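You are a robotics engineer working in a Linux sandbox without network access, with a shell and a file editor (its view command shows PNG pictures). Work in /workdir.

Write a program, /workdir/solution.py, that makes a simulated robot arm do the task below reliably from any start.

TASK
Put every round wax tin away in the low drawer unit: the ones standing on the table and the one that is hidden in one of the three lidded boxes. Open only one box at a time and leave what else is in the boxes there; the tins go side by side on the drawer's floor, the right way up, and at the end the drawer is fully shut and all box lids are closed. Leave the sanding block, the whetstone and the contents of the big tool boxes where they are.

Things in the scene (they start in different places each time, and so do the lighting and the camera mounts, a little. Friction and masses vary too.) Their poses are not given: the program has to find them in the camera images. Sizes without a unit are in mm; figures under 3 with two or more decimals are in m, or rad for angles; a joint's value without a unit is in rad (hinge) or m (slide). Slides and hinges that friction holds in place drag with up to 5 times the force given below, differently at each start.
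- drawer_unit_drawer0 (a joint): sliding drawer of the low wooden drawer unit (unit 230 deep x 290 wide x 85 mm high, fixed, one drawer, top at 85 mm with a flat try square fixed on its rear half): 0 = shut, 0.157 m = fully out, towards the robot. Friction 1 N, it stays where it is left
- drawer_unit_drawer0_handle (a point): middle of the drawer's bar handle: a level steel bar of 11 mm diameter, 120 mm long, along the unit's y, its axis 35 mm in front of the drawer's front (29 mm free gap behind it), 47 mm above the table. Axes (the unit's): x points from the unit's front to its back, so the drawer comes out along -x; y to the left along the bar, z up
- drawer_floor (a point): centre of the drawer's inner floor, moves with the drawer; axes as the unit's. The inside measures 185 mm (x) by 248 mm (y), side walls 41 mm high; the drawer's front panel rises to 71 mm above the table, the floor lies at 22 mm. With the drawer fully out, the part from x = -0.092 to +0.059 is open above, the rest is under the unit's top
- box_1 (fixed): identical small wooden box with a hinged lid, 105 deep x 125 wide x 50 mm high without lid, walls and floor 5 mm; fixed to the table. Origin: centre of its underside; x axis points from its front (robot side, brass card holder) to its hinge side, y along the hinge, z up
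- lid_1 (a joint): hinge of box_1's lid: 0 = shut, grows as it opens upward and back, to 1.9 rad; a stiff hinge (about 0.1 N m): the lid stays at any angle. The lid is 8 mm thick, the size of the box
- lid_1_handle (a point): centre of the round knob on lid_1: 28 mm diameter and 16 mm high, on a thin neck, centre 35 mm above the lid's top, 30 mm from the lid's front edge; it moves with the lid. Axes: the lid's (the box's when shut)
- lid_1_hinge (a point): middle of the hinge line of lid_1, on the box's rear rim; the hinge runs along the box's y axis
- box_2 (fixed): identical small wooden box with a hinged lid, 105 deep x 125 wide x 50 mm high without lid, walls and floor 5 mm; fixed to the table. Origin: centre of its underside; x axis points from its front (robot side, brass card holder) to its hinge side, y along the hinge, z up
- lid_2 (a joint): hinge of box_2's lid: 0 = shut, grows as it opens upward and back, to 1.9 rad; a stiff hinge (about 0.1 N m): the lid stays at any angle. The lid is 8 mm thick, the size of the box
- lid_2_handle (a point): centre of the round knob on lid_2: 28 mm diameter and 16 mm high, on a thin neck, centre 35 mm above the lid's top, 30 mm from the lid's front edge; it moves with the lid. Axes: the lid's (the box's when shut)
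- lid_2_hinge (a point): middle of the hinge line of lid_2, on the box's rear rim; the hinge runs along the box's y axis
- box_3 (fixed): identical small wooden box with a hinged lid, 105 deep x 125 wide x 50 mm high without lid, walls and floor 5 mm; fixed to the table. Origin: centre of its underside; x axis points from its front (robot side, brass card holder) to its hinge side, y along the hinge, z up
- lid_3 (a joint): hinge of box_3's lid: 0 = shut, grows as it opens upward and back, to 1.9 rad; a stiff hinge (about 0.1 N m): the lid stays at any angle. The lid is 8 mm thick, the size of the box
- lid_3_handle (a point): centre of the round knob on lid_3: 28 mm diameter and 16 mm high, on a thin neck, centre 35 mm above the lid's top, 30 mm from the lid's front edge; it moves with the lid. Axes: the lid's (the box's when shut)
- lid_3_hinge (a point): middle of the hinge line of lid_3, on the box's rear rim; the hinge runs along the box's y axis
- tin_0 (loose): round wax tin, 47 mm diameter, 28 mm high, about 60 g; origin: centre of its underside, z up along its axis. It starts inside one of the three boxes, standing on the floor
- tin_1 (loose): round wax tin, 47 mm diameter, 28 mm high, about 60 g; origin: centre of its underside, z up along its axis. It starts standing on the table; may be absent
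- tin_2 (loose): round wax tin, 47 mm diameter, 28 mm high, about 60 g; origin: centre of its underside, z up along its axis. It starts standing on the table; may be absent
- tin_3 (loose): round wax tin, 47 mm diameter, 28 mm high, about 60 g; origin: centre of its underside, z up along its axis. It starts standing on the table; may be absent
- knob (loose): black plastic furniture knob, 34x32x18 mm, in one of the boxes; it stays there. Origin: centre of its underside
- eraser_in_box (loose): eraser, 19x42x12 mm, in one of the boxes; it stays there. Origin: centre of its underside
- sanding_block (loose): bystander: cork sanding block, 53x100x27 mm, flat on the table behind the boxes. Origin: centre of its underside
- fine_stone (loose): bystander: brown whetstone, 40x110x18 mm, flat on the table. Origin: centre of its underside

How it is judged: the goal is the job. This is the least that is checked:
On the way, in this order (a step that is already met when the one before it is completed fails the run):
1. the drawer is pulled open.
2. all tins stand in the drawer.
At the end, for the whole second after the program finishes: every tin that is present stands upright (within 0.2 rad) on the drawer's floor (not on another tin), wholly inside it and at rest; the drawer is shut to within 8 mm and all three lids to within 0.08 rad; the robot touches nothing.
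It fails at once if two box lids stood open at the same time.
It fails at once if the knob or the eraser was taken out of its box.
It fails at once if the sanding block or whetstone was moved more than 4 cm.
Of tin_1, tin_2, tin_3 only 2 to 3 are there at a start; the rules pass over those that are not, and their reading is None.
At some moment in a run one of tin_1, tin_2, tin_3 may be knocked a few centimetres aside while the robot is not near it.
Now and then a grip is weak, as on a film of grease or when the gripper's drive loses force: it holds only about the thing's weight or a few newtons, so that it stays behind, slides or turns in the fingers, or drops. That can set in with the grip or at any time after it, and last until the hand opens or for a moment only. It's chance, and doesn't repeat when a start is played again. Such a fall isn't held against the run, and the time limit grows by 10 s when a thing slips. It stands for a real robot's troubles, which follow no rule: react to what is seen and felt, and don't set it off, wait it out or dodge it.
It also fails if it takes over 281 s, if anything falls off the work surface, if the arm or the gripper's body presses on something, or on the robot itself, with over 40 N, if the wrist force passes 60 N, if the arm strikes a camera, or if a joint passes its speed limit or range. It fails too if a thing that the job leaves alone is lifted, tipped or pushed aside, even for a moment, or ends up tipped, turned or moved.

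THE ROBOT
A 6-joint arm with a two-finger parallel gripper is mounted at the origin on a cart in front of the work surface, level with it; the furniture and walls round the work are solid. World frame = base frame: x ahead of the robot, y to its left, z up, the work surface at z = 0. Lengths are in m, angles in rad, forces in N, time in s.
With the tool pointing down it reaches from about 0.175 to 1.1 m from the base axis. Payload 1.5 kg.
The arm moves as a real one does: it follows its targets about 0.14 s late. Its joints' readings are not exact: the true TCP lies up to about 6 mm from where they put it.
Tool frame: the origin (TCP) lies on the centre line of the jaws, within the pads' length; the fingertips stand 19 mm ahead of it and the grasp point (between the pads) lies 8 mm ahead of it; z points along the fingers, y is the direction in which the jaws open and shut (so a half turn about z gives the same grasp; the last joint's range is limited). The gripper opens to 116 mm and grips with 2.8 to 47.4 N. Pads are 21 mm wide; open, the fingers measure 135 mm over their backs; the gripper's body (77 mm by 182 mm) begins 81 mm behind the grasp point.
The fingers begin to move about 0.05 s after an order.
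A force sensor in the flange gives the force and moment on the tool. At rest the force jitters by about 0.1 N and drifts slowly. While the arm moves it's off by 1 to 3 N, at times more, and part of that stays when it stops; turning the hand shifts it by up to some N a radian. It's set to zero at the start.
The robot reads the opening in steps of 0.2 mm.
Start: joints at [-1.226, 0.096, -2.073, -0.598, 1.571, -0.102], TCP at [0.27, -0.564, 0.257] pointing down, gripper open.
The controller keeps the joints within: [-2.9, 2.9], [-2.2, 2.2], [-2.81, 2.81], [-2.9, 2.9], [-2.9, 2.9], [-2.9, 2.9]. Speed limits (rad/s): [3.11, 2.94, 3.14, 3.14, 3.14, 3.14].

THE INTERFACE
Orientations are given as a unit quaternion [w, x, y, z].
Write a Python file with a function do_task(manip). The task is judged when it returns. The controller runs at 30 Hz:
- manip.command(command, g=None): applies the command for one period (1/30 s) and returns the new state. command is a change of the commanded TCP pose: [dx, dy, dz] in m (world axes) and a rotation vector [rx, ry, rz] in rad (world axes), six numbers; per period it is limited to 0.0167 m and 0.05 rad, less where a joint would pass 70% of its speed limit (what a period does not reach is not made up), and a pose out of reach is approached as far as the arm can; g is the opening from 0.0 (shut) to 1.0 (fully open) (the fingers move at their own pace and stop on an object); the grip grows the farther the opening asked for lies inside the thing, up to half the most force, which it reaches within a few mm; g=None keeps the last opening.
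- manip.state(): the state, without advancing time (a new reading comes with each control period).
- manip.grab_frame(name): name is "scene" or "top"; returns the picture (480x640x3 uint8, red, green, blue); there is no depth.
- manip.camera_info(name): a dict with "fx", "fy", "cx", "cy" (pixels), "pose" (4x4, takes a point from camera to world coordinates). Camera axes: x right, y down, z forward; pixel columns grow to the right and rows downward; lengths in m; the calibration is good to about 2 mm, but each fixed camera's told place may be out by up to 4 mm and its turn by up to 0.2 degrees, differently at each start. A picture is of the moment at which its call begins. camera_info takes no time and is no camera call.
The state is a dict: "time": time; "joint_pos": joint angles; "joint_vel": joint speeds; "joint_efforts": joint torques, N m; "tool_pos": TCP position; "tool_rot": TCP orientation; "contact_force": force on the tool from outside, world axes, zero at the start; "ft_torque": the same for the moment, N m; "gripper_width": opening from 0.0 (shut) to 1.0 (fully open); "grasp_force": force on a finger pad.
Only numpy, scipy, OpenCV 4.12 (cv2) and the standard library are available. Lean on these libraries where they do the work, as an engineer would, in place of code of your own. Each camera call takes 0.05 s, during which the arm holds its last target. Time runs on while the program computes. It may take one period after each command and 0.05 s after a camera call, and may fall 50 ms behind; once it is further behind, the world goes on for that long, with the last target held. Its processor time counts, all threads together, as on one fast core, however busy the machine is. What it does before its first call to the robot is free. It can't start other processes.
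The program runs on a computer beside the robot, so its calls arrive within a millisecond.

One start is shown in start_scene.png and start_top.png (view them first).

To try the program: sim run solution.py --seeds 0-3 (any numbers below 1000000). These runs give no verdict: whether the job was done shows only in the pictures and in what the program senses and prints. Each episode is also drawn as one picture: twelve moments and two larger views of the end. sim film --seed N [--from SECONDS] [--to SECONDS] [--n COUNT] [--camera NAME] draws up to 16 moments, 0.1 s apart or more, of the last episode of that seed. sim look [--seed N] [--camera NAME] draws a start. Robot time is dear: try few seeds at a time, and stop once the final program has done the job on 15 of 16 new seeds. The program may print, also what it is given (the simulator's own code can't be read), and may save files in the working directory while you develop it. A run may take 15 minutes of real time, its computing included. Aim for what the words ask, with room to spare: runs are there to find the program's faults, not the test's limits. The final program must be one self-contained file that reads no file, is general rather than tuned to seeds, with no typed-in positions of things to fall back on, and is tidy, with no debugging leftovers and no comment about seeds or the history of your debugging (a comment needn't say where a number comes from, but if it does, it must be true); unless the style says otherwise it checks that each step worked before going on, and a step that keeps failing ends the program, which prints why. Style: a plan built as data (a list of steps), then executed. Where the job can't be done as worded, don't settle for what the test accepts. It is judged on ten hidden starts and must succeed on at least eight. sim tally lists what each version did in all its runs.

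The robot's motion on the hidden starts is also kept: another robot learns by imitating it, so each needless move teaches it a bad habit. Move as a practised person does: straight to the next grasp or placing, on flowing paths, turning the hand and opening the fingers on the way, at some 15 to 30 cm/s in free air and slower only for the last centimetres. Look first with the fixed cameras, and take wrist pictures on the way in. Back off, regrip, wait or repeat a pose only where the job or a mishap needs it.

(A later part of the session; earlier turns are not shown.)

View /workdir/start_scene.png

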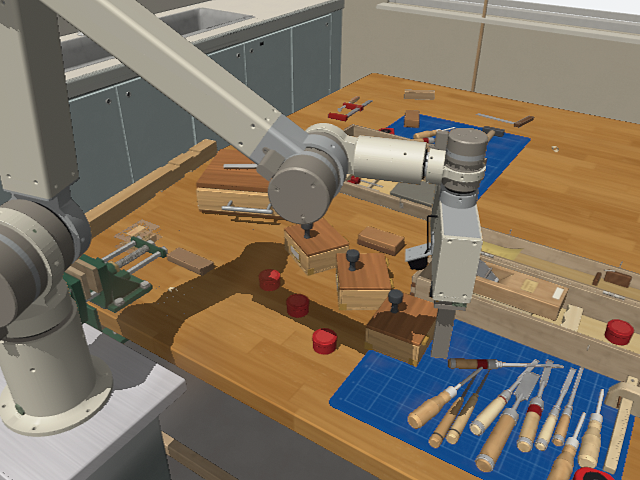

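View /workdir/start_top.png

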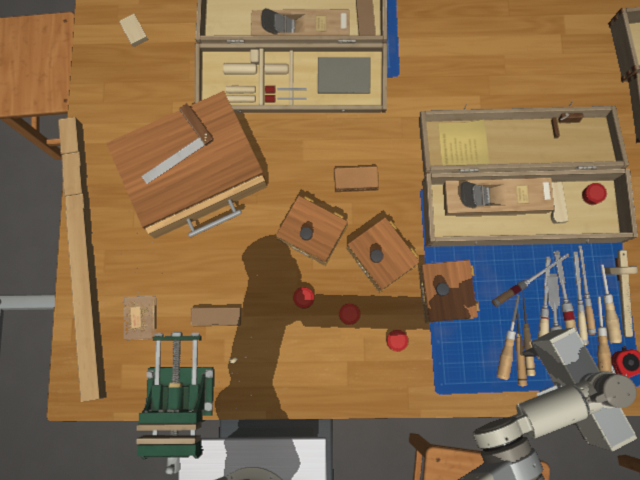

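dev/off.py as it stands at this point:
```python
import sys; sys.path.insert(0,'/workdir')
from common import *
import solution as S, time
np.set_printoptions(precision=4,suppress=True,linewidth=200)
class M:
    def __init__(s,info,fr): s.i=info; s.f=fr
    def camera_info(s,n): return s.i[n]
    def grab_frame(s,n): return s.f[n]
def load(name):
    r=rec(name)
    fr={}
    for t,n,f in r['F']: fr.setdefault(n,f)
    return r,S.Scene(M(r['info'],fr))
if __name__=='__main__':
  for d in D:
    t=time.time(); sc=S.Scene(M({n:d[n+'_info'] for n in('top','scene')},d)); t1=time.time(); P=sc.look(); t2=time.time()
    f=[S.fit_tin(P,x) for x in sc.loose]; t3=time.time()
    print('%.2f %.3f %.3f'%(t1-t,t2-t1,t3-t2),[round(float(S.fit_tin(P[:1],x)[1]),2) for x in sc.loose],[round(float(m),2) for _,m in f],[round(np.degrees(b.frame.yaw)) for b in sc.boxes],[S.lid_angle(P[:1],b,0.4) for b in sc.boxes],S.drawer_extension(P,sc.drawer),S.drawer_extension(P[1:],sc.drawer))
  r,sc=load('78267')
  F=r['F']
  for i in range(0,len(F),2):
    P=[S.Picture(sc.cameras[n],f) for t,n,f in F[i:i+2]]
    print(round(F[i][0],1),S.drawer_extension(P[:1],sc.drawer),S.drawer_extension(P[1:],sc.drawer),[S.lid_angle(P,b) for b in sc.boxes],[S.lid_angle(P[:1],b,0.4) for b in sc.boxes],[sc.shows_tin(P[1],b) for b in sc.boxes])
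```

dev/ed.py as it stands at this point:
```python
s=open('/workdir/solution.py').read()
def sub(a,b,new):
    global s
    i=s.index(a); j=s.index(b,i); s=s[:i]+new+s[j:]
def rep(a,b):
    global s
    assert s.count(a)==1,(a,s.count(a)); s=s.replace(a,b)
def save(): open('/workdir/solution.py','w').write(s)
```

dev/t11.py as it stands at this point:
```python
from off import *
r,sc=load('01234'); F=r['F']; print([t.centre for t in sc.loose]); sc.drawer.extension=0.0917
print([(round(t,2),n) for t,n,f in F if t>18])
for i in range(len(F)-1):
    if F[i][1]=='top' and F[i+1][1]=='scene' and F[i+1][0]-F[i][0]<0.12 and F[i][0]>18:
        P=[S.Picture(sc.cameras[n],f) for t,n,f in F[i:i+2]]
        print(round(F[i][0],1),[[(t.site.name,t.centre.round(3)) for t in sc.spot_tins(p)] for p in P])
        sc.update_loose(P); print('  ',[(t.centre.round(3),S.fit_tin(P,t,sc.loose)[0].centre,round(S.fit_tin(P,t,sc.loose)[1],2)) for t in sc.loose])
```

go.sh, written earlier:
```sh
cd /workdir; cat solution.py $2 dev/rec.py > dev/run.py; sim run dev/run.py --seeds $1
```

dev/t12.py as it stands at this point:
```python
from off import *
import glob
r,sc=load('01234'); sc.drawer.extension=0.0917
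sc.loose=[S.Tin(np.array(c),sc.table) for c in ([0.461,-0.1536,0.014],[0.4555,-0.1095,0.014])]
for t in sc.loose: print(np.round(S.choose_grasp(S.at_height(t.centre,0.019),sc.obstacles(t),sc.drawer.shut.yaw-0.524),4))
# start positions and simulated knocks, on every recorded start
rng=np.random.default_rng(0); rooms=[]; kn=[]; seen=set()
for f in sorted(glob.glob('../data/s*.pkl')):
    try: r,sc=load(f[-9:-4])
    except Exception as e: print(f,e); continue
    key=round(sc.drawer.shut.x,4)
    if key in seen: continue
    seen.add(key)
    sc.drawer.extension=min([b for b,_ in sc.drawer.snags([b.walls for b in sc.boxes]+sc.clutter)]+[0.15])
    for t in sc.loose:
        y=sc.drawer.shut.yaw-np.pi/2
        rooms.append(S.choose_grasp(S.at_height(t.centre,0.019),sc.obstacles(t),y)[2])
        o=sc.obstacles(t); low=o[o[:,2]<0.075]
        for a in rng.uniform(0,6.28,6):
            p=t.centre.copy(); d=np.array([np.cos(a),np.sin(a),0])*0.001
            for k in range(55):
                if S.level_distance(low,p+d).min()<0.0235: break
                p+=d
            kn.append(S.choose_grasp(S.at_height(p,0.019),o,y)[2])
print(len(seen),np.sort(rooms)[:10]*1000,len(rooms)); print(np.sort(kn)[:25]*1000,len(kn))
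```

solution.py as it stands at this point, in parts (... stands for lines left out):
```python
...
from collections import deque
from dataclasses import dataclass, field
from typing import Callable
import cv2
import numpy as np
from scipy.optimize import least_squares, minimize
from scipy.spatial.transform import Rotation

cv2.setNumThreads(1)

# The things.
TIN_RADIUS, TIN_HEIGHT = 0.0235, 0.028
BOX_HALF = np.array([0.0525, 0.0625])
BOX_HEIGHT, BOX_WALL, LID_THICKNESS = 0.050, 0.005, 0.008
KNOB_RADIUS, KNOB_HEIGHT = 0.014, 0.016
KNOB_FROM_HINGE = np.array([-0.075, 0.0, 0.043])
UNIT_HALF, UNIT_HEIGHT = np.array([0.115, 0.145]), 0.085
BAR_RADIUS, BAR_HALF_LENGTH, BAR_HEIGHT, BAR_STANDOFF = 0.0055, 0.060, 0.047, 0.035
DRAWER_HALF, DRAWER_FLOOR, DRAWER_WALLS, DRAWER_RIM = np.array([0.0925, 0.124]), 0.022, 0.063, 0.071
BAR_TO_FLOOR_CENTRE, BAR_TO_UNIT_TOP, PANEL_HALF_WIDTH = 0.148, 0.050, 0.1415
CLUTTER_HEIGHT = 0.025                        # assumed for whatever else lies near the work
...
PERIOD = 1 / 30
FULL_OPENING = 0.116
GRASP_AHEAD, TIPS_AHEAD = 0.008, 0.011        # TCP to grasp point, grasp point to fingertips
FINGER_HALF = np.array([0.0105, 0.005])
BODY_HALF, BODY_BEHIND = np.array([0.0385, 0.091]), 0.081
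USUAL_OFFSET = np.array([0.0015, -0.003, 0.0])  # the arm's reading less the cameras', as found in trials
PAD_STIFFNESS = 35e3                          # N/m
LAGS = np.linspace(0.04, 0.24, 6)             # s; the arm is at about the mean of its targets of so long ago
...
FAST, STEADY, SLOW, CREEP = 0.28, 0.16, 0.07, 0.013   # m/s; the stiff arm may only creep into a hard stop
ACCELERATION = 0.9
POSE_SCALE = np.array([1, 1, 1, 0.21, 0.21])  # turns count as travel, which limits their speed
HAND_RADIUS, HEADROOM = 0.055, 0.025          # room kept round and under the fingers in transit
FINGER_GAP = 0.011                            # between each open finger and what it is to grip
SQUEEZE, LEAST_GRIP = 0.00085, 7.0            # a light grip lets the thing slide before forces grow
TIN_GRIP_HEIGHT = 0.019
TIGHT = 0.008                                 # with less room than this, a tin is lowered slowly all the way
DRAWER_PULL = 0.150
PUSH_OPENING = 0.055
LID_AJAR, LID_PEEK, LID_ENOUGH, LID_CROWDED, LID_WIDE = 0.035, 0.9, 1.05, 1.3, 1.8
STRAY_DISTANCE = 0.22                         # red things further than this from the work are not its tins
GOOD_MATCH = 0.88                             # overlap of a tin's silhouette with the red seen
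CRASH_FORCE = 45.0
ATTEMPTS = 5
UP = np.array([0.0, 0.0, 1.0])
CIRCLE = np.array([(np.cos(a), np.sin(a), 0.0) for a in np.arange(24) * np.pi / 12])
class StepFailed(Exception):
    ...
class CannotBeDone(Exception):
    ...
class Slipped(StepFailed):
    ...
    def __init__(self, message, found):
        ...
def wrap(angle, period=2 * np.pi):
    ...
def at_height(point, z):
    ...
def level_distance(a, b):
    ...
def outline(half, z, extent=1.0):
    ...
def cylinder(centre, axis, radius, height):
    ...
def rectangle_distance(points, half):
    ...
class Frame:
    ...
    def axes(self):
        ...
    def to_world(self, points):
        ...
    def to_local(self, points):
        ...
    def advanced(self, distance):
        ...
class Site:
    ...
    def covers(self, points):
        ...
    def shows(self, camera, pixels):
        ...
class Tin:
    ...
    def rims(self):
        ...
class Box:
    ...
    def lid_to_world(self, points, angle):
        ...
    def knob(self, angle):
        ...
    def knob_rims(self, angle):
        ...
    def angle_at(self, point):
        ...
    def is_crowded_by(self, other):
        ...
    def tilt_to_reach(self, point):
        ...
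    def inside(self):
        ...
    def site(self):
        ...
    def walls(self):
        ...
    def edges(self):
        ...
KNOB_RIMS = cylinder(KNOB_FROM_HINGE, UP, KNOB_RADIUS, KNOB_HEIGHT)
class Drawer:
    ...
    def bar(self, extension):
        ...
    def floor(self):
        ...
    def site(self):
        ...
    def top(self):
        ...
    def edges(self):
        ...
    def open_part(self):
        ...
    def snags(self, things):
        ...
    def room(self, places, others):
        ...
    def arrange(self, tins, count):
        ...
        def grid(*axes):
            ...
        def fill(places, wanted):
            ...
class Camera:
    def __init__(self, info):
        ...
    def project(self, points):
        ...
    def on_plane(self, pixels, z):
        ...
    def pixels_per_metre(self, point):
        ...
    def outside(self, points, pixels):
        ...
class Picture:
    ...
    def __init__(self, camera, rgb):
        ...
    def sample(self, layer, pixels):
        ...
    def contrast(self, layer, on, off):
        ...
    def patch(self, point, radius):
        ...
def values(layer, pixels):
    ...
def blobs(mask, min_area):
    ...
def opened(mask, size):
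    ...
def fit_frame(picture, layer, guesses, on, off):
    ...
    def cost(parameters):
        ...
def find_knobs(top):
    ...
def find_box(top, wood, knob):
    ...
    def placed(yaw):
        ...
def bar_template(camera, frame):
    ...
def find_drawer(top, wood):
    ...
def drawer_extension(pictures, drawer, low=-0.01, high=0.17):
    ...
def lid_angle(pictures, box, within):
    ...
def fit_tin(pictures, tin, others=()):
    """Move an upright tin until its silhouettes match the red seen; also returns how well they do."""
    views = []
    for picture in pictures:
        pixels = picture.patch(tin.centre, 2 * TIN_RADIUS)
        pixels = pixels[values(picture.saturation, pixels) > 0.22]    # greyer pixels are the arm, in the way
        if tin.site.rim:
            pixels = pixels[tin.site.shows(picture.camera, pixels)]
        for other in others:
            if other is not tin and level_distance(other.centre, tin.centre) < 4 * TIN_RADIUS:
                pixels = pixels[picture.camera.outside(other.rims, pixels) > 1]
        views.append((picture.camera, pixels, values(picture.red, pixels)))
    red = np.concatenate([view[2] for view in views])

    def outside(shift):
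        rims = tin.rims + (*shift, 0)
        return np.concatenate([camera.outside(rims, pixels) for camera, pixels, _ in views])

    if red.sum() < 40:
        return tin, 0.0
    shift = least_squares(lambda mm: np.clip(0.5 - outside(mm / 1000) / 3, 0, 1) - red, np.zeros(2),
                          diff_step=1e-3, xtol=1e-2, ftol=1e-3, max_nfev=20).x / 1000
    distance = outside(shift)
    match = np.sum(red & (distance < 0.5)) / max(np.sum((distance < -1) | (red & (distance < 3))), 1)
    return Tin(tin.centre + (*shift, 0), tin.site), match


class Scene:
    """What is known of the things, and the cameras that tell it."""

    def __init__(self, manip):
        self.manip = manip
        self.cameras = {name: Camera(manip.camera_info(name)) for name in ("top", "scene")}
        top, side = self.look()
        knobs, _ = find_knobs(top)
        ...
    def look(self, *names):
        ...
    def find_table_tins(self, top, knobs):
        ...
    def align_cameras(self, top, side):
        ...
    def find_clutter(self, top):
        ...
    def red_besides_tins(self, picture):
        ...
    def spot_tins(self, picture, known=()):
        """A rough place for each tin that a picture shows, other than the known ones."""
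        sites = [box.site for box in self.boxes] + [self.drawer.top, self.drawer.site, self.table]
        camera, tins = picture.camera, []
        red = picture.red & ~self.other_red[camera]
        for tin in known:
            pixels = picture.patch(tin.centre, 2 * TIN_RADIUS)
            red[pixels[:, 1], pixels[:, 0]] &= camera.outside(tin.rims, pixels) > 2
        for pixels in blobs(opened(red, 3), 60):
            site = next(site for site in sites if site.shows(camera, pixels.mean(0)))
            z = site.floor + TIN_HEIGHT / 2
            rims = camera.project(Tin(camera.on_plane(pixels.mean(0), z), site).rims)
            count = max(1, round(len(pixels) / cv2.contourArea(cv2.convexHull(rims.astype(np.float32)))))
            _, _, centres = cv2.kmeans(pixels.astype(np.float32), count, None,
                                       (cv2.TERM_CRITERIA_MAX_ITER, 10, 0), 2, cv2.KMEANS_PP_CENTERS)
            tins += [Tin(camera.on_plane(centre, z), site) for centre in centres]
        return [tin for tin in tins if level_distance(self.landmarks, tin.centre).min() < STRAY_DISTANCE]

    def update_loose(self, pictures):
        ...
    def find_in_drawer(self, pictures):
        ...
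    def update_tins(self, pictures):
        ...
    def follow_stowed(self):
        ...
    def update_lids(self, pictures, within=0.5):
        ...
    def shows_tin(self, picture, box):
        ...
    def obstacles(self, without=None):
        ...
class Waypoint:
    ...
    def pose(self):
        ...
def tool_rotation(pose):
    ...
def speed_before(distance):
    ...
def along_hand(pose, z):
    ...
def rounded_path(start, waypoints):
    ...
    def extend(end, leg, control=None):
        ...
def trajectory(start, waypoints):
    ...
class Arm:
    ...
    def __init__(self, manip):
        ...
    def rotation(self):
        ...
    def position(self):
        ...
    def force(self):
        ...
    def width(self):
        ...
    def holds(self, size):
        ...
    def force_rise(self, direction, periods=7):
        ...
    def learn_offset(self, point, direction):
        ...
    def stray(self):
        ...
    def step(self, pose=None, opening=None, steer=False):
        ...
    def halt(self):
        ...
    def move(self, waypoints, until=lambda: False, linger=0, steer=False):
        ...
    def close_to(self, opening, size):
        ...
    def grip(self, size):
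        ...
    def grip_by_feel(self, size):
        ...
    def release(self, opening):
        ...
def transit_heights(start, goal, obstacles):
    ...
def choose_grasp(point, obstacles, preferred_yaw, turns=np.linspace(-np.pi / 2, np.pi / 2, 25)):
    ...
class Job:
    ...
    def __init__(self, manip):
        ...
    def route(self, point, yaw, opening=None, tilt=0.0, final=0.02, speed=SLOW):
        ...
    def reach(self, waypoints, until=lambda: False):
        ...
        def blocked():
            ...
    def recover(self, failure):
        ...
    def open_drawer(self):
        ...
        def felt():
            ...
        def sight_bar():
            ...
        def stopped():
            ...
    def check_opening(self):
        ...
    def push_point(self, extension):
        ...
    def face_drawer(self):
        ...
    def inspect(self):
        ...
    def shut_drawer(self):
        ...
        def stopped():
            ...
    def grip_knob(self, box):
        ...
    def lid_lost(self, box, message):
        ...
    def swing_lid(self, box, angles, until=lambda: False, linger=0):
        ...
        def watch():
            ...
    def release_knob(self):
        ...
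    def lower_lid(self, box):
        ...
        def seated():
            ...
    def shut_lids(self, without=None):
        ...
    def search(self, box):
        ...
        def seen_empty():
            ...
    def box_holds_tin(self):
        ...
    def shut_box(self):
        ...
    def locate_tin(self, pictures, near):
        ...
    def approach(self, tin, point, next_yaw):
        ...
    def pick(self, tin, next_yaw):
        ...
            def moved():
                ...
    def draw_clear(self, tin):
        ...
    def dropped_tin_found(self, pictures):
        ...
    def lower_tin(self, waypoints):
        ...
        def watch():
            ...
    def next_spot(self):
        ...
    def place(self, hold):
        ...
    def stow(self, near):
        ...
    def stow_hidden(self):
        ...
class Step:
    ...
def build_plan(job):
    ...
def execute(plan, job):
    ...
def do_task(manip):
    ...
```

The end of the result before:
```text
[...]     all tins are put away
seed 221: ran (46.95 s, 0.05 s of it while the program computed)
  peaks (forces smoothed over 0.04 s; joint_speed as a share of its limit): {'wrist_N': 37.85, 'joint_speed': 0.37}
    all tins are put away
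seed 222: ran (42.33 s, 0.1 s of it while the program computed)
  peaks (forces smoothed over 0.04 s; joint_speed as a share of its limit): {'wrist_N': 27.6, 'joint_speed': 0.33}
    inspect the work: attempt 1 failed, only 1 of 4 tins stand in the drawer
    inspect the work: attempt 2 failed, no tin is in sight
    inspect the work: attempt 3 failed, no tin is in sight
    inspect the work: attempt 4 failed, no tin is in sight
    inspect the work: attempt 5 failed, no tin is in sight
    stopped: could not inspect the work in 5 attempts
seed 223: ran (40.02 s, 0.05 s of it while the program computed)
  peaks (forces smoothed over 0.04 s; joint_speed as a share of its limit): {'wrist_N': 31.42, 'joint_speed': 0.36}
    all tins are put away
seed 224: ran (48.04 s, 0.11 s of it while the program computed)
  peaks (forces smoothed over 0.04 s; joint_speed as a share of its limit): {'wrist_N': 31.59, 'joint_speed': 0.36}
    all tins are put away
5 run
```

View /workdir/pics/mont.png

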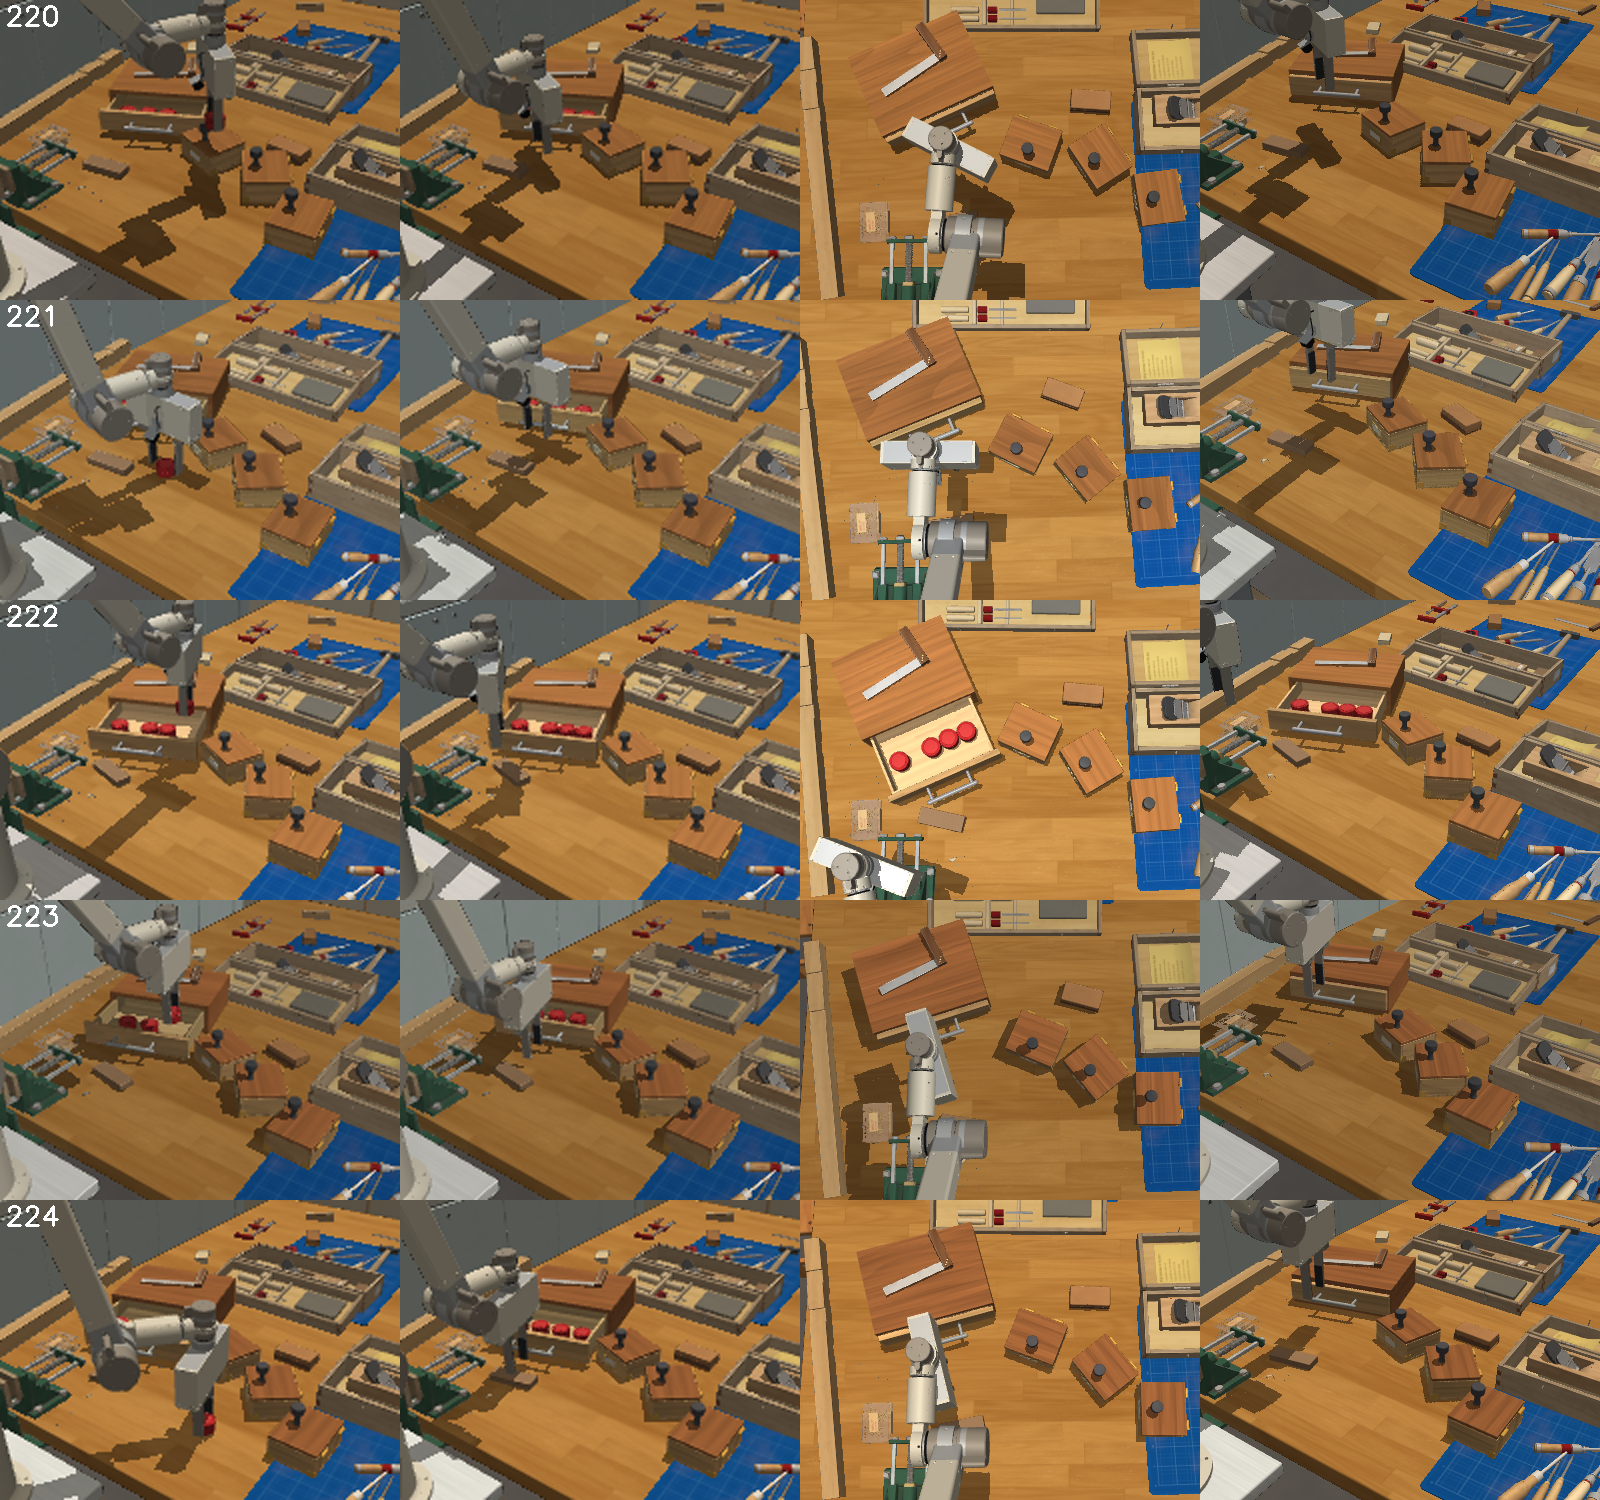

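```bash
cd /workdir; bash dev/go.sh 222 dev/log.py | tee /tmp/o.txt | grep -E 'data/|drawer \[|spot|fail'; n=$(grep -oP 'data/s\K\d+' /tmp/o.txt); echo $n > /tmp/n; cd dev; cat > t13.py <<'EOF'
from off import *
import cv2
r,sc=load(open('/tmp/n').read().strip()); F=r['F']
tops=[(t,f) for t,n,f in F if n=='top']
P=S.Picture(sc.cameras['top'],tops[-1][1]); sc.drawer.extension=S.drawer_extension([P],sc.drawer)
for px in S.blobs(S.opened(P.red&~sc.other_red[P.camera],3),60):
    rims=P.camera.project(S.Tin(P.camera.on_plane(px.mean(0),0.036),sc.drawer.site).rims)
    print(len(px),len(px)/cv2.contourArea(cv2.convexHull(rims.astype(np.float32))))
T=sc.spot_tins(P); print([(t.site.name,sc.drawer.floor.to_local(t.centre)[:2],S.fit_tin([P],t,T)[1]) for t in T])
c=P.camera.project(sc.drawer.site.frame.to_world((0,0,0.04))).astype(int)
im=tops[-1][1][c[1]-60:c[1]+60,c[0]-80:c[0]+80,::-1]; m=np.dstack([P.red,sc.other_red[P.camera],P.red])[c[1]-60:c[1]+60,c[0]-80:c[0]+80].astype(np.uint8)*255
cv2.imwrite('../pics/x.png',cv2.resize(np.hstack([im,m]),None,fx=4,fy=4,interpolation=cv2.INTER_NEAREST))
EOF
python3 t13.py
```

View /workdir/pics/x.png

```text
      0.00 /workdir/data/s88278.pkl
     11.32    spot [-0.022  0.089 -1.571] room 12.0 ext 146.3 hold [ 3.515 -0.     1.241] tilt 0.00
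     21.28    drawer [array([-24.,  90.])] fallen [] known [array([-24.,  89.])]
     21.57    spot [-0.022  0.03  -1.571] room 12.0 ext 146.3 hold [ 1.614  0.    -0.255] tilt 0.00
     26.58    drawer [array([-19.,  30.]), array([-23.,  90.])] fallen [] known [array([-24.,  89.]), array([-21.,  30.])]
     26.87    spot [-0.022 -0.03  -1.571] room 12.0 ext 146.3 hold [2.116 0.    0.217] tilt 0.00
     32.38    drawer [array([-19., -29.]), array([-19.,  30.]), array([-24.,  89.])] fallen [] known [array([-24.,  89.]), array([-21.,  30.]), array([-21., -29.])]
     32.70    spot [-0.022 -0.089 -1.571] room 12.0 ext 146.3 hold [-0.614  0.    -0.991] tilt 0.00
     37.47    drawer [array([-23.,  89.])] fallen [array([-23.,   3.]), array([-20., -86.])] known [array([-24.,  89.]), array([-21.,  30.]), array([-21., -29.]), array([-22., -88.])]
     37.47 inspect the work: attempt 1 failed, only 1 of 4 tins stand in the drawer
     39.22    drawer [array([-23.,  89.])] fallen [array([-20., -85.]), array([-22.,   4.])] known [array([-23.,  89.])]
     39.22 inspect the work: attempt 2 failed, no tin is in sight
     39.72    drawer [array([-23.,  89.])] fallen [array([-20., -86.]), array([-22.,   4.])] known [array([-23.,  89.])]
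     39.72 inspect the work: attempt 3 failed, no tin is in sight
     40.12    drawer [array([-23.,  89.])] fallen [array([-22.,   4.]), array([-20., -85.])] known [array([-23.,  89.])]
     40.12 inspect the work: attempt 4 failed, no tin is in sight
     40.52    drawer [array([-24.,  89.])] fallen [array([-23.,   3.]), array([-20., -85.])] known [array([-23.,  89.])]
     40.52 inspect the work: attempt 5 failed, no tin is in sight
     40.92    drawer [array([-23.,  89.])] fallen [array([-20., -86.]), array([-22.,   4.])] known [array([-24.,  89.])]
955 2.4100535926056197
318 0.7674524555861131
[('drawer', array([-0.021 , -0.0063]), np.float64(0.8489583333333334)), ('drawer', array([-0.0199, -0.0746]), np.float64(0.8677248677248677)), ('drawer', array([-0.023 ,  0.0897]), np.float64(0.905982905982906))]
```

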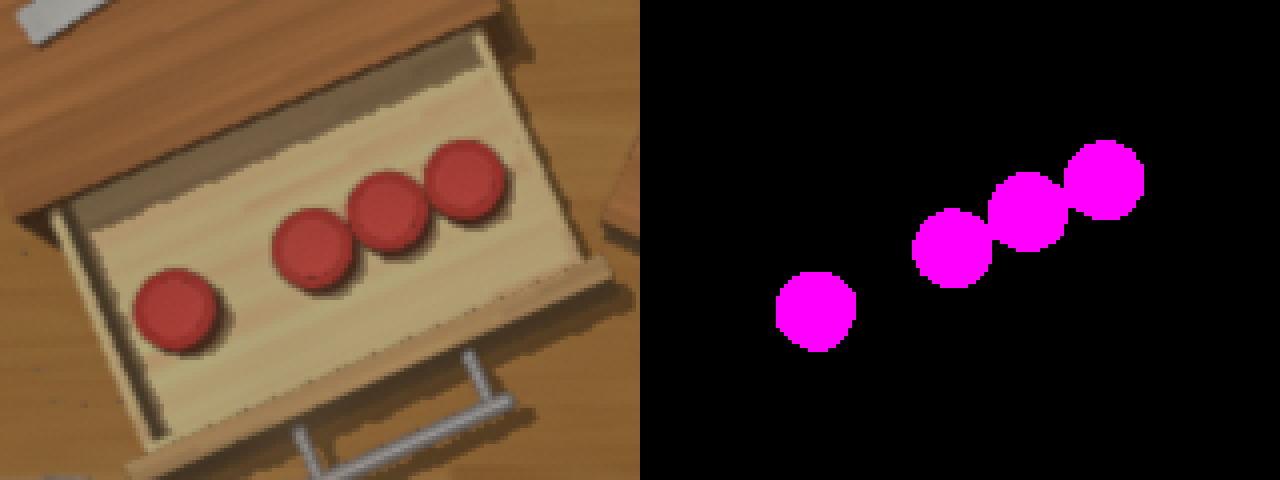

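```bash
cd /workdir/dev; python3 - <<'EOF'
from ed import *
sub('''            z = site.floor + TIN_HEIGHT / 2
            rims = camera''','''        return [tin for tin in tins if level_distance(self.landmarks''','''            tins += cover_with_tins(camera, pixels, site)
''')
rep('''class Scene:
''','''def cover_with_tins(camera, pixels, site):
    """The fewest tins whose silhouettes cover a red region: tins that touch form one."""
    for count in range(1, MOST_TINS + 1):
        _, _, centres = cv2.kmeans(pixels.astype(np.float32), count, None,
                                   (cv2.TERM_CRITERIA_MAX_ITER, 20, 0), 4, cv2.KMEANS_PP_CENTERS)
        tins = [Tin(camera.on_plane(centre, site.floor + TIN_HEIGHT / 2), site) for centre in centres]
        if np.mean(np.min([camera.outside(tin.rims, pixels) for tin in tins], axis=0) < 1.5) > 0.95:
            break
    return tins


class Scene:
''')
rep('''TIN_RADIUS, TIN_HEIGHT = 0.0235, 0.028
''','''TIN_RADIUS, TIN_HEIGHT, MOST_TINS = 0.0235, 0.028, 4
''')
save()
EOF
python3 t13.py; cat > t14.py <<'EOF'
from off import *
import glob
rows=[]
for f in sorted(glob.glob('../data/s*.pkl')):
    try: r,sc=load(f[-9:-4])
    except Exception as e: print(f,e); continue
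    start=[round(float(S.fit_tin([S.Picture(sc.cameras['top'],[x for t,n,x in r['F'] if n=='top'][0])],t)[1]),2) for t in sc.loose]
    best=None
    for t,n,fr in r['F']:
        if n!='top' or t<25: continue
        P=S.Picture(sc.cameras['top'],fr); e=S.drawer_extension([P],sc.drawer)
        if e is None or e<0.05: continue
        sc.drawer.extension=e; T=sc.spot_tins(P)
        best=(round(t),round(e,3),[(x.site.name[0],round(float(S.fit_tin([P],x,T)[1]),2)) for x in T])
    print(f[-9:-4],start,best)
EOF
python3 t14.py; python3 t11.py | tail -4; python3 t9.py | head -8
```

```text
955 2.4100535926056197
318 0.7674524555861131
[('drawer', array([-0.0195, -0.0406]), np.float64(0.9442724458204335)), ('drawer', array([-0.0216,  0.0059]), np.float64(0.9196428571428571)), ('drawer', array([-0.0202, -0.0869]), np.float64(0.948170731707317)), ('drawer', array([-0.023 ,  0.0897]), np.float64(0.905982905982906))]
01234 [1.0, 1.0] None
01731 [1.0, 1.0] (29, 0.08, [('d', 0.89), ('t', 1.0)])
02005 [1.0, 1.0] (43, 0.149, [('d', 1.0), ('d', 0.99), ('d', 0.99)])
02263 [1.0, 1.0, 1.0] (43, 0.146, [('d', 0.98), ('d', 0.97), ('d', 0.97), ('d', 0.96)])
04759 [1.0, 1.0, 1.0] (41, 0.12, [('d', 0.96), ('d', 0.97), ('d', 0.98), ('d', 0.95)])
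05329 [1.0, 1.0] (38, 0.146, [('d', 0.98), ('d', 0.98), ('d', 0.97)])
07783 [1.0, 1.0] (42, 0.061, [('d', 0.91), ('t', 1.0)])
08438 [1.0, 1.0, 1.0] (40, 0.081, [('d', 0.97), ('t', 1.0)])
71574 [1.0, 1.0, 1.0] (49, 0.134, [('d', 0.98), ('d', 0.98), ('d', 0.99), ('d', 0.98)])
72483 [1.0, 1.0] (47, 0.129, [('d', 1.0), ('d', 1.0), ('t', 0.83)])
72843 [1.0, 1.0] (42, 0.147, [('d', 0.99), ('d', 0.98), ('d', 0.98)])
77695 [1.0, 1.0] None
79451 [1.0, 1.0] (40, 0.053, [('d', 0.98), ('d', 1.0), ('d', 1.0)])
86566 [1.0, 1.0] (35, 0.099, [('d', 1.0), ('d', 0.99), ('d', 0.99)])
87008 [1.0, 1.0, 1.0] (48, 0.146, [('d', 0.99), ('d', 0.97), ('d', 0.98), ('d', 0.98)])
87980 [1.0, 1.0, 1.0] (60, 0.078, [('d', 0.98), ('d', 0.99), ('d', 0.99), ('d', 0.98)])
88278 [1.0, 1.0, 1.0] (41, 0.147, [('d', 0.92), ('d', 0.95), ('d', 0.94), ('d', 0.91)])
90081 [1.0, 1.0, 1.0] (44, 0.116, [('d', 0.99), ('d', 0.97), ('d', 0.99), ('d', 0.97)])
92156 [1.0, 1.0] (28, 0.147, [('l', 0.94), ('t', 1.0), ('t', 1.0)])
93415 [1.0, 1.0] (40, 0.116, [('d', 0.99), ('d', 0.98), ('d', 0.99)])
95465 [1.0, 1.0, 1.0] (44, 0.098, [('d', 1.0), ('d', 0.99), ('d', 0.96), ('d', 0.99)])
95846 [1.0, 1.0, 1.0] (43, 0.091, [('d', 0.99), ('d', 0.99), ('d', 0.97), ('d', 0.99)])
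97344 [1.0, 1.0, 1.0] (43, 0.092, [('d', 1.0), ('d', 0.99), ('d', 0.97), ('d', 0.99)])
98237 [1.0, 1.0, 1.0] (54, 0.08, [('d', 0.99), ('d', 0.8), ('d', 1.0), ('d', 0.98)])
19.2 [[('table', array([ 0.456, -0.108,  0.014])), ('table', array([ 0.462, -0.154,  0.014]))], [('drawer', array([0.607, 0.162, 0.036])), ('table', array([ 0.461, -0.154,  0.014])), ('table', array([ 0.455, -0.108,  0.014]))]]
   [(array([ 0.456, -0.108,  0.014]), array([ 0.4557, -0.1095,  0.014 ]), np.float64(0.99)), (array([ 0.462, -0.154,  0.014]), array([ 0.461 , -0.1531,  0.014 ]), np.float64(0.97))]
24.6 [[('drawer', array([0.59 , 0.142, 0.036])), ('table', array([ 0.461, -0.154,  0.014])), ('table', array([ 0.455, -0.108,  0.014]))], [('drawer', array([0.61 , 0.155, 0.036])), ('table', array([ 0.455, -0.109,  0.014])), ('table', array([ 0.461, -0.155,  0.014]))]]
   [(array([ 0.455, -0.108,  0.014]), array([ 0.4555, -0.1095,  0.014 ]), np.float64(0.99)), (array([ 0.461, -0.154,  0.014]), array([ 0.461 , -0.1536,  0.014 ]), np.float64(1.0))]
[array([24., 61.]), array([-30.,  -1.])] fallen [] 0.027
[array([24., 61.]), array([-30.,  -1.])] fallen [] 0.029
[array([-35.,  -2.]), array([19., 58.])] fallen [] 0.025
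[array([-30.,  -1.]), array([25., 61.])] fallen [] 0.025
[array([-30.,  -1.])] fallen [] 0.012
[array([-54.,  27.]), array([-56., -29.]), array([-56.,  84.])] fallen [array([-1., 16.])] 0.048
[array([-70., -63.]), array([-61.,   1.]), array([-60.,  64.])] fallen [] 0.027
[array([ 3., 82.]), array([ 4., 19.])] fallen [] 0.019
```

```bash
cd /workdir/dev; cat > t15.py <<'EOF'
from off import *
import cv2
out=[]
for name,t0 in (('88278',40),('01731',28),('07783',41),('72483',46),('98237',53)):
    r,sc=load(name)
    for t,n,fr in r['F']:
        if n!='top' or t<t0: continue
        P=S.Picture(sc.cameras['top'],fr); e=S.drawer_extension([P],sc.drawer)
        if e is None or e<0.05: continue
        sc.drawer.extension=e; T=sc.spot_tins(P); fits=[S.fit_tin([P],x,T) for x in T]
        tin,m=min(fits,key=lambda f:f[1]); c=P.camera.project(tin.centre).round().astype(int)
        im=cv2.resize(np.ascontiguousarray(fr[c[1]-18:c[1]+18,c[0]-18:c[0]+18,::-1]),None,fx=9,fy=9,interpolation=cv2.INTER_NEAREST)
        mk=cv2.resize(P.red[c[1]-18:c[1]+18,c[0]-18:c[0]+18].astype(np.uint8)*200,None,fx=9,fy=9,interpolation=cv2.INTER_NEAREST); mk=np.dstack([mk]*3)
        h=cv2.convexHull(((P.camera.project(tin.rims)-c+18.5)*9).astype(np.int32))
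        for i in (im,mk): cv2.polylines(i,[h],True,(0,255,0),1)
        cv2.putText(im,'%s %.2f'%(name,m),(5,20),0,0.6,(255,255,255),2); out.append(np.vstack([im,mk])); break
cv2.imwrite('../pics/x.png',np.hstack(out))
EOF
python3 t15.py
```

View /workdir/pics/x.png

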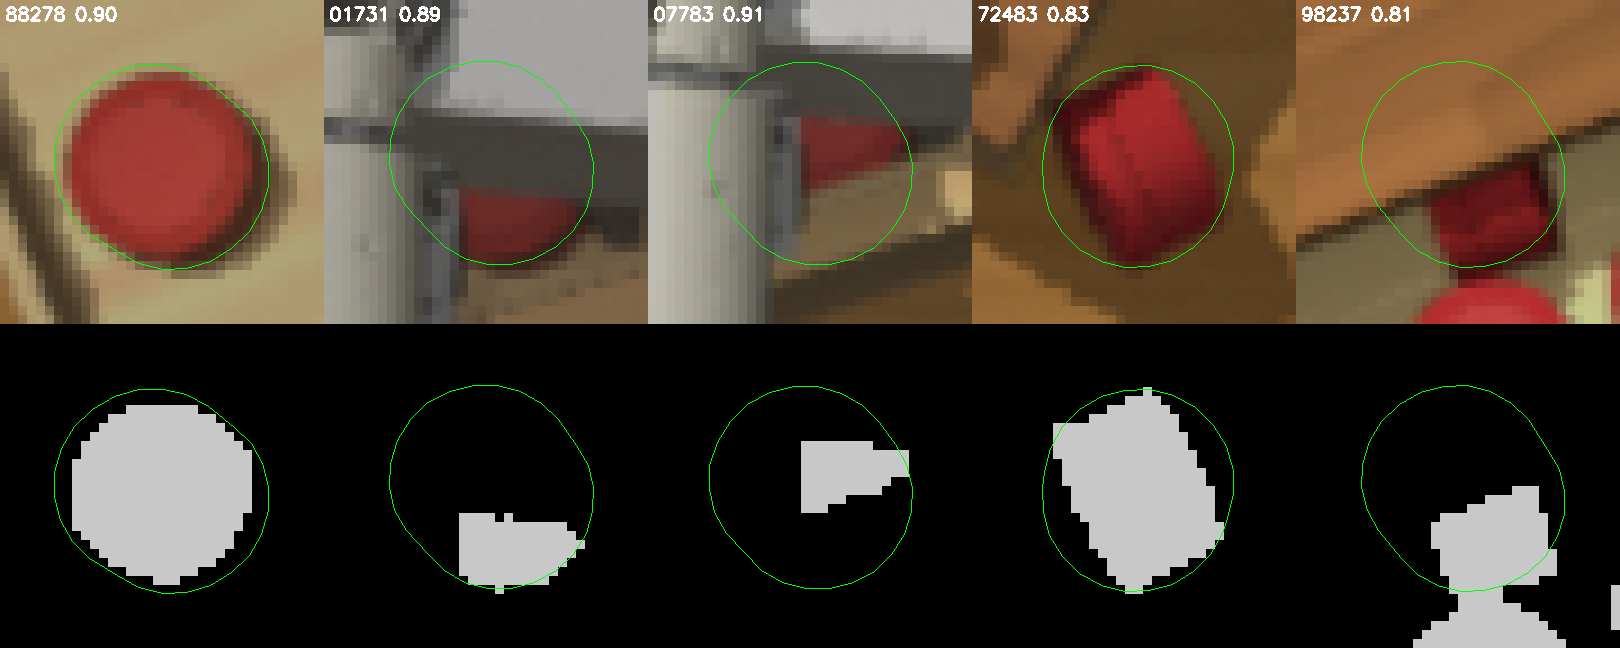

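```bash
cd /workdir/dev; python3 - <<'EOF'
from ed import *
rep('''        views.append((picture.camera, pixels, values(picture.red, pixels)))
''','''        red, value = values(picture.red, pixels), values(picture.value, pixels)
        telling = red | (value > 0.55 * np.median(value[red]) if red.any() else True)   # deep shade has no colour
        views.append((picture.camera, pixels[telling], red[telling]))
''')
save()
EOF
python3 t14.py; python3 t11.py | tail -3;  python3 t9.py | head -8; python3 off.py 2>&1 | head -12 | cut -c1-90
```

```text
01234 [1.0, 1.0] None
01731 [1.0, 1.0] (29, 0.08, [('d', 0.89), ('t', 1.0)])
02005 [1.0, 1.0] (43, 0.149, [('d', 1.0), ('d', 1.0), ('d', 1.0)])
02263 [1.0, 1.0, 1.0] (43, 0.146, [('d', 1.0), ('d', 1.0), ('d', 0.99), ('d', 0.99)])
04759 [1.0, 1.0, 1.0] (41, 0.12, [('d', 0.99), ('d', 1.0), ('d', 1.0), ('d', 0.99)])
05329 [1.0, 1.0] (38, 0.146, [('d', 0.98), ('d', 0.98), ('d', 0.98)])
07783 [1.0, 1.0] (42, 0.061, [('d', 0.99), ('t', 1.0)])
08438 [1.0, 1.0, 1.0] (40, 0.081, [('d', 0.99), ('t', 1.0)])
71574 [1.0, 1.0, 1.0] (49, 0.134, [('d', 1.0), ('d', 1.0), ('d', 1.0), ('d', 1.0)])
72483 [1.0, 1.0] (47, 0.129, [('d', 1.0), ('d', 1.0), ('t', 0.83)])
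72843 [1.0, 1.0] (42, 0.147, [('d', 1.0), ('d', 1.0), ('d', 1.0)])
77695 [1.0, 1.0] None
79451 [1.0, 1.0] (40, 0.053, [('d', 1.0), ('d', 1.0), ('d', 1.0)])
86566 [1.0, 1.0] (35, 0.099, [('d', 1.0), ('d', 1.0), ('d', 1.0)])
87008 [1.0, 1.0, 1.0] (48, 0.146, [('d', 1.0), ('d', 1.0), ('d', 1.0), ('d', 0.99)])
87980 [1.0, 1.0, 1.0] (60, 0.078, [('d', 1.0), ('d', 1.0), ('d', 1.0), ('d', 1.0)])
88278 [1.0, 1.0, 1.0] (41, 0.147, [('d', 0.99), ('d', 0.99), ('d', 1.0), ('d', 1.0)])
90081 [1.0, 1.0, 1.0] (44, 0.116, [('d', 1.0), ('d', 1.0), ('d', 1.0), ('d', 0.99)])
92156 [1.0, 1.0] (28, 0.147, [('l', 0.96), ('t', 1.0), ('t', 1.0)])
93415 [1.0, 1.0] (40, 0.116, [('d', 1.0), ('d', 1.0), ('d', 1.0)])
95465 [1.0, 1.0, 1.0] (44, 0.098, [('d', 1.0), ('d', 1.0), ('d', 0.97), ('d', 1.0)])
95846 [1.0, 1.0, 1.0] (43, 0.092, [('d', 1.0), ('d', 1.0), ('d', 0.97), ('d', 1.0)])
97344 [1.0, 1.0, 1.0] (43, 0.092, [('d', 1.0), ('d', 1.0), ('d', 0.98), ('d', 1.0)])
98237 [1.0, 1.0, 1.0] (54, 0.08, [('d', 1.0), ('d', 0.8), ('d', 1.0), ('d', 1.0)])
   [(array([ 0.455, -0.108,  0.014]), array([ 0.4545, -0.1098,  0.014 ]), np.float64(0.99)), (array([ 0.461, -0.154,  0.014]), array([ 0.4606, -0.1533,  0.014 ]), np.float64(0.99))]
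24.6 [[('drawer', array([0.59 , 0.142, 0.036])), ('table', array([ 0.461, -0.154,  0.014])), ('table', array([ 0.455, -0.109,  0.014]))], [('drawer', array([0.61 , 0.155, 0.036])), ('table', array([ 0.456, -0.108,  0.014])), ('table', array([ 0.461, -0.155,  0.014]))]]
   [(array([ 0.455, -0.109,  0.014]), array([ 0.4551, -0.1097,  0.014 ]), np.float64(1.0)), (array([ 0.461, -0.154,  0.014]), array([ 0.4606, -0.1538,  0.014 ]), np.float64(1.0))]
[array([24., 61.]), array([-31.,  -1.])] fallen [] 0.035
[array([24., 61.]), array([-31.,  -1.])] fallen [] 0.053
[array([-34.,  -3.]), array([20., 58.])] fallen [] 0.022
[array([-31.,  -1.]), array([25., 61.])] fallen [] 0.025
[array([-31.,  -1.])] fallen [] 0.013
[array([-55.,  27.]), array([-58., -29.]), array([-57.,  84.])] fallen [array([-1., 16.])] 0.047
[array([-70., -63.]), array([-61.,   1.]), array([-60.,  64.])] fallen [] 0.029
[array([ 0., 82.]), array([-6., 17.])] fallen [] 0.021
0.39 0.022 0.073 [1.0, 1.0, 1.0] [0.99, 1.0, 1.0] [-23, -61, -90] [0.0, 0.0, 0.0] 8.673617
0.26 0.019 0.025 [1.0, 1.0] [1.0, 1.0] [-26, -56, -88] [0.0, 0.0, 0.0] 8.673617379884035e-
0.23 0.012 0.045 [1.0, 1.0, 1.0] [1.0, 1.0, 1.0] [-28, -56, -83] [0.0, 0.0, 0.0] 8.6736173
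0.24 0.018 0.033 [1.0, 1.0] [1.0, 1.0] [-29, -59, -86] [0.0, 0.0, 0.0] 8.673617379884035e-
0.20 0.016 0.029 [1.0, 1.0] [1.0, 1.0] [-28, -57, -89] [0.0, 0.0, 0.0] 8.673617379884035e-
0.25 0.012 0.036 [1.0, 1.0, 1.0] [0.99, 1.0, 1.0] [-30, -58, -84] [0.0, 0.0, 0.0] 8.673617
0.21 0.015 0.021 [1.0, 1.0] [1.0, 1.0] [-26, -53, -85] [0.0, 0.0, 0.0] 8.673617379884035e-
0.31 0.013 0.039 [1.0, 1.0, 1.0] [1.0, 1.0, 1.0] [-22, -58, -86] [0.0, 0.0, 0.0] 8.6736173
0.22 0.014 0.022 [1.0, 1.0] [1.0, 1.0] [-26, -58, -88] [0.0, 0.0, 0.0] 8.673617379884035e-
0.24 0.010 0.036 [1.0, 1.0, 1.0] [0.99, 1.0, 1.0] [-21, -60, -85] [0.0, 0.0, 0.0] 8.673617
0.22 0.016 0.027 [1.0, 1.0] [0.98, 1.0] [-22, -58, -83] [0.0, 0.0, 0.0] 8.673617379884035e
0.19 0.012 0.025 [1.0, 1.0] [1.0, 0.99] [-29, -56, -85] [0.0, 0.0, 0.0] 8.673617379884035e
```

```bash
cd /workdir/dev; cat > t16.py <<'EOF'
from off import *
import glob,types
src=open('/workdir/solution.py').read().replace('value > 0.55 *','value > 0.0 *')
O=types.ModuleType('old'); sys.modules['old']=O; exec(src,O.__dict__)
for f in sorted(glob.glob('../data/s*.pkl')):
    r,sc=load(f[-9:-4]); F=r['F']
    for i in range(2,len(F)-1):
        if F[i][1]=='top' and F[i+1][1]=='scene' and F[i+1][0]-F[i][0]<0.12:
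            P=[S.Picture(sc.cameras[n],x) for t,n,x in F[i:i+2]]
            b=[b for b in sc.boxes if sc.shows_tin(P[1],b)]
            if not b: continue
            b[0].angle=1.8; sc.update_loose(P); T=[t for t in sc.loose if t.site.name=='box']
            if not T: print(f,'none'); break
            a,m=S.fit_tin(P,T[0],sc.loose); o,mo=O.fit_tin(P,T[0],sc.loose)
            print(f[-9:-4],len(T),len(sc.loose),(b[0].frame.to_local(a.centre)[:2]*1000).round(1),'shift',((a.centre-o.centre)[:2]*1000).round(1),round(m,2),round(mo,2)); break
EOF
python3 t16.py
```

```text
01234 1 3 [ 2.5 -3.9] shift [-0.8  0.2] 1.0 0.98
01731 1 3 [-5.9 -4.7] shift [0. 0.] 0.95 0.95
02005 1 3 [-3.5  4.1] shift [0.1 0.3] 0.99 0.98
02263 1 4 [-0.1 -3.2] shift [-0.  0.] 0.98 0.98
04759 1 4 [-3.   2.6] shift [0. 0.] 0.99 0.99
05329 1 3 [-3.5  3.4] shift [0. 0.] 0.99 0.99
07783 1 3 [-3.5 -3.9] shift [-0.1  0. ] 0.99 0.98
08438 1 4 [ 1.6 -3.7] shift [ 0.1 -0.2] 0.99 0.99
71574 1 4 [-5.9 -1.3] shift [-0.8  0. ] 0.99 0.98
72483 1 3 [-2.4  0.4] shift [-0.2  0. ] 0.99 0.99
72843 1 3 [-0.8 -0.1] shift [-0.3  0.2] 0.98 0.98
77695 1 3 [ 0.9 -3.8] shift [0. 0.] 0.98 0.98
79451 1 3 [ 9.6 12.1] shift [18.  12.6] 0.93 0.96
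86566 1 3 [-1.1 -6.7] shift [0. 0.] 0.99 0.99
87008 1 4 [-3.4 -0.2] shift [-0.  0.] 0.98 0.98
87980 1 4 [-4.7 -0.8] shift [0. 0.] 0.96 0.96
88278 1 4 [ 3.3 -3.4] shift [1.3 0.6] 0.96 0.95
90081 1 4 [-3.8  3. ] shift [-0.1 -0.1] 0.99 0.99
92156 1 3 [ 3.2 -4. ] shift [-0.3  0.2] 1.0 0.98
93415 1 3 [ 4.4 -2.6] shift [0. 0.] 0.97 0.97
95465 1 4 [-3.3 -5.8] shift [0.2 0.5] 0.98 0.97
95846 1 4 [ 1.1 -2. ] shift [-0.3  0. ] 1.0 1.0
97344 1 4 [-5.4  3.8] shift [-0.2 -0.5] 0.99 0.99
98237 1 4 [-4.   2.3] shift [-0.7  0.2] 1.0 0.99
```

```bash
cd /workdir/dev; python3 - <<'EOF'
from ed import *
rep('''        red, value = values(picture.red, pixels), values(picture.value, pixels)
        telling = red | (value > 0.55 * np.median(value[red]) if red.any() else True)   # deep shade has no colour
        views.append((picture.camera, pixels[telling], red[telling]))
    red = np.concatenate([view[2] for view in views])
''','''        views.append((picture, pixels))
    red = np.concatenate([values(picture.red, pixels) for picture, pixels in views])
    brightness = np.concatenate([values(picture.value, pixels) for picture, pixels in views])
''')
rep('''[camera.outside(rims, pixels) for camera, pixels, _ in views]''','''[picture.camera.outside(rims, pixels) for picture, pixels in views]''')
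rep('''    match = np.sum(red & (distance < 0.5)) / max(np.sum((distance < -1) | (red & (distance < 3))), 1)
''','''    lit = brightness > 0.55 * np.median(brightness[red])              # a tin's side in deep shade shows no red
    match = np.sum(red & (distance < 0.5)) / max(np.sum((lit & (distance < -1)) | (red & (distance < 3))), 1)
''')
save()
EOF
python3 t16.py | awk '{print}' | sort -k1 | sed -n '10,18p'; python3 t14.py | cut -c1-110 | grep -E '88278|98237|72483|95465|05329|01731'; python3 t9.py | sed -n 6p; cd ..; sed -n '/^def fit_tin/,/^class Scene/p' solution.py; awk 'length>120{print FILENAME":"FNR": "length}' solution.py; sim run solution.py --seeds 222 | grep -vE ': done$|printed|drawn'
```

```text
72483 1 3 [-2.4  0.5] shift [0. 0.] 0.99 0.99
72843 1 3 [-0.3  0. ] shift [0. 0.] 0.98 0.98
77695 1 3 [ 1.  -4.5] shift [0. 0.] 0.99 0.99
79451 1 3 [-0.5 -8.3] shift [0. 0.] 1.0 1.0
86566 1 3 [-1.5 -6.7] shift [0. 0.] 1.0 1.0
87008 1 4 [-3.  -0.4] shift [0. 0.] 0.99 0.99
87980 1 4 [-4.7 -0.8] shift [0. 0.] 0.96 0.96
88278 1 4 [ 2.1 -5.5] shift [0. 0.] 1.0 1.0
90081 1 4 [-3.5  3. ] shift [0. 0.] 1.0 1.0
01731 [1.0, 1.0] (29, 0.08, [('d', 0.89), ('t', 1.0)])
05329 [1.0, 1.0] (38, 0.146, [('d', 0.98), ('d', 0.98), ('d', 0.98)])
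72483 [1.0, 1.0] (47, 0.129, [('d', 1.0), ('d', 1.0), ('t', 0.83)])
88278 [1.0, 1.0, 1.0] (41, 0.147, [('d', 0.97), ('d', 0.97), ('d', 0.98), ('d', 0.96)])
95465 [1.0, 1.0, 1.0] (44, 0.098, [('d', 1.0), ('d', 0.99), ('d', 0.97), ('d', 0.99)])
98237 [1.0, 1.0, 1.0] (54, 0.08, [('d', 0.99), ('d', 0.8), ('d', 1.0), ('d', 0.99)])
[array([-54.,  27.]), array([-56., -29.]), array([-56.,  84.])] fallen [array([-1., 16.])] 0.120
def fit_tin(pictures, tin, others=()):
    """Move an upright tin until its silhouettes match the red seen; also returns how well they do."""
    views = []
    for picture in pictures:
        pixels = picture.patch(tin.centre, 2 * TIN_RADIUS)
        pixels = pixels[values(picture.saturation, pixels) > 0.22]    # greyer pixels are the arm, in the way
        if tin.site.rim:
            pixels = pixels[tin.site.shows(picture.camera, pixels)]
        for other in others:
            if other is not tin and level_distance(other.centre, tin.centre) < 4 * TIN_RADIUS:
                pixels = pixels[picture.camera.outside(other.rims, pixels) > 1]
        views.append((picture, pixels))
    red = np.concatenate([values(picture.red, pixels) for picture, pixels in views])
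    brightness = np.concatenate([values(picture.value, pixels) for picture, pixels in views])

    def outside(shift):
        rims = tin.rims + (*shift, 0)
        return np.concatenate([picture.camera.outside(rims, pixels) for picture, pixels in views])

    if red.sum() < 40:
        return tin, 0.0
    shift = least_squares(lambda mm: np.clip(0.5 - outside(mm / 1000) / 3, 0, 1) - red, np.zeros(2),
                          diff_step=1e-3, xtol=1e-2, ftol=1e-3, max_nfev=20).x / 1000
    distance = outside(shift)
    lit = brightness > 0.55 * np.median(brightness[red])              # a tin's side in deep shade shows no red
    match = np.sum(red & (distance < 0.5)) / max(np.sum((lit & (distance < -1)) | (red & (distance < 3))), 1)
    return Tin(tin.centre + (*shift, 0), tin.site), match


def cover_with_tins(camera, pixels, site):
    """The fewest tins whose silhouettes cover a red region: tins that touch form one."""
    for count in range(1, MOST_TINS + 1):
        _, _, centres = cv2.kmeans(pixels.astype(np.float32), count, None,
                                   (cv2.TERM_CRITERIA_MAX_ITER, 20, 0), 4, cv2.KMEANS_PP_CENTERS)
        tins = [Tin(camera.on_plane(centre, site.floor + TIN_HEIGHT / 2), site) for centre in centres]
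        if np.mean(np.min([camera.outside(tin.rims, pixels) for tin in tins], axis=0) < 1.5) > 0.95:
            break
    return tins


class Scene:
seed 222: ran (41.73 s, 0.06 s of it while the program computed)
  peaks (forces smoothed over 0.04 s; joint_speed as a share of its limit): {'wrist_N': 26.99, 'joint_speed': 0.33}
    all tins are put away
1 run
```

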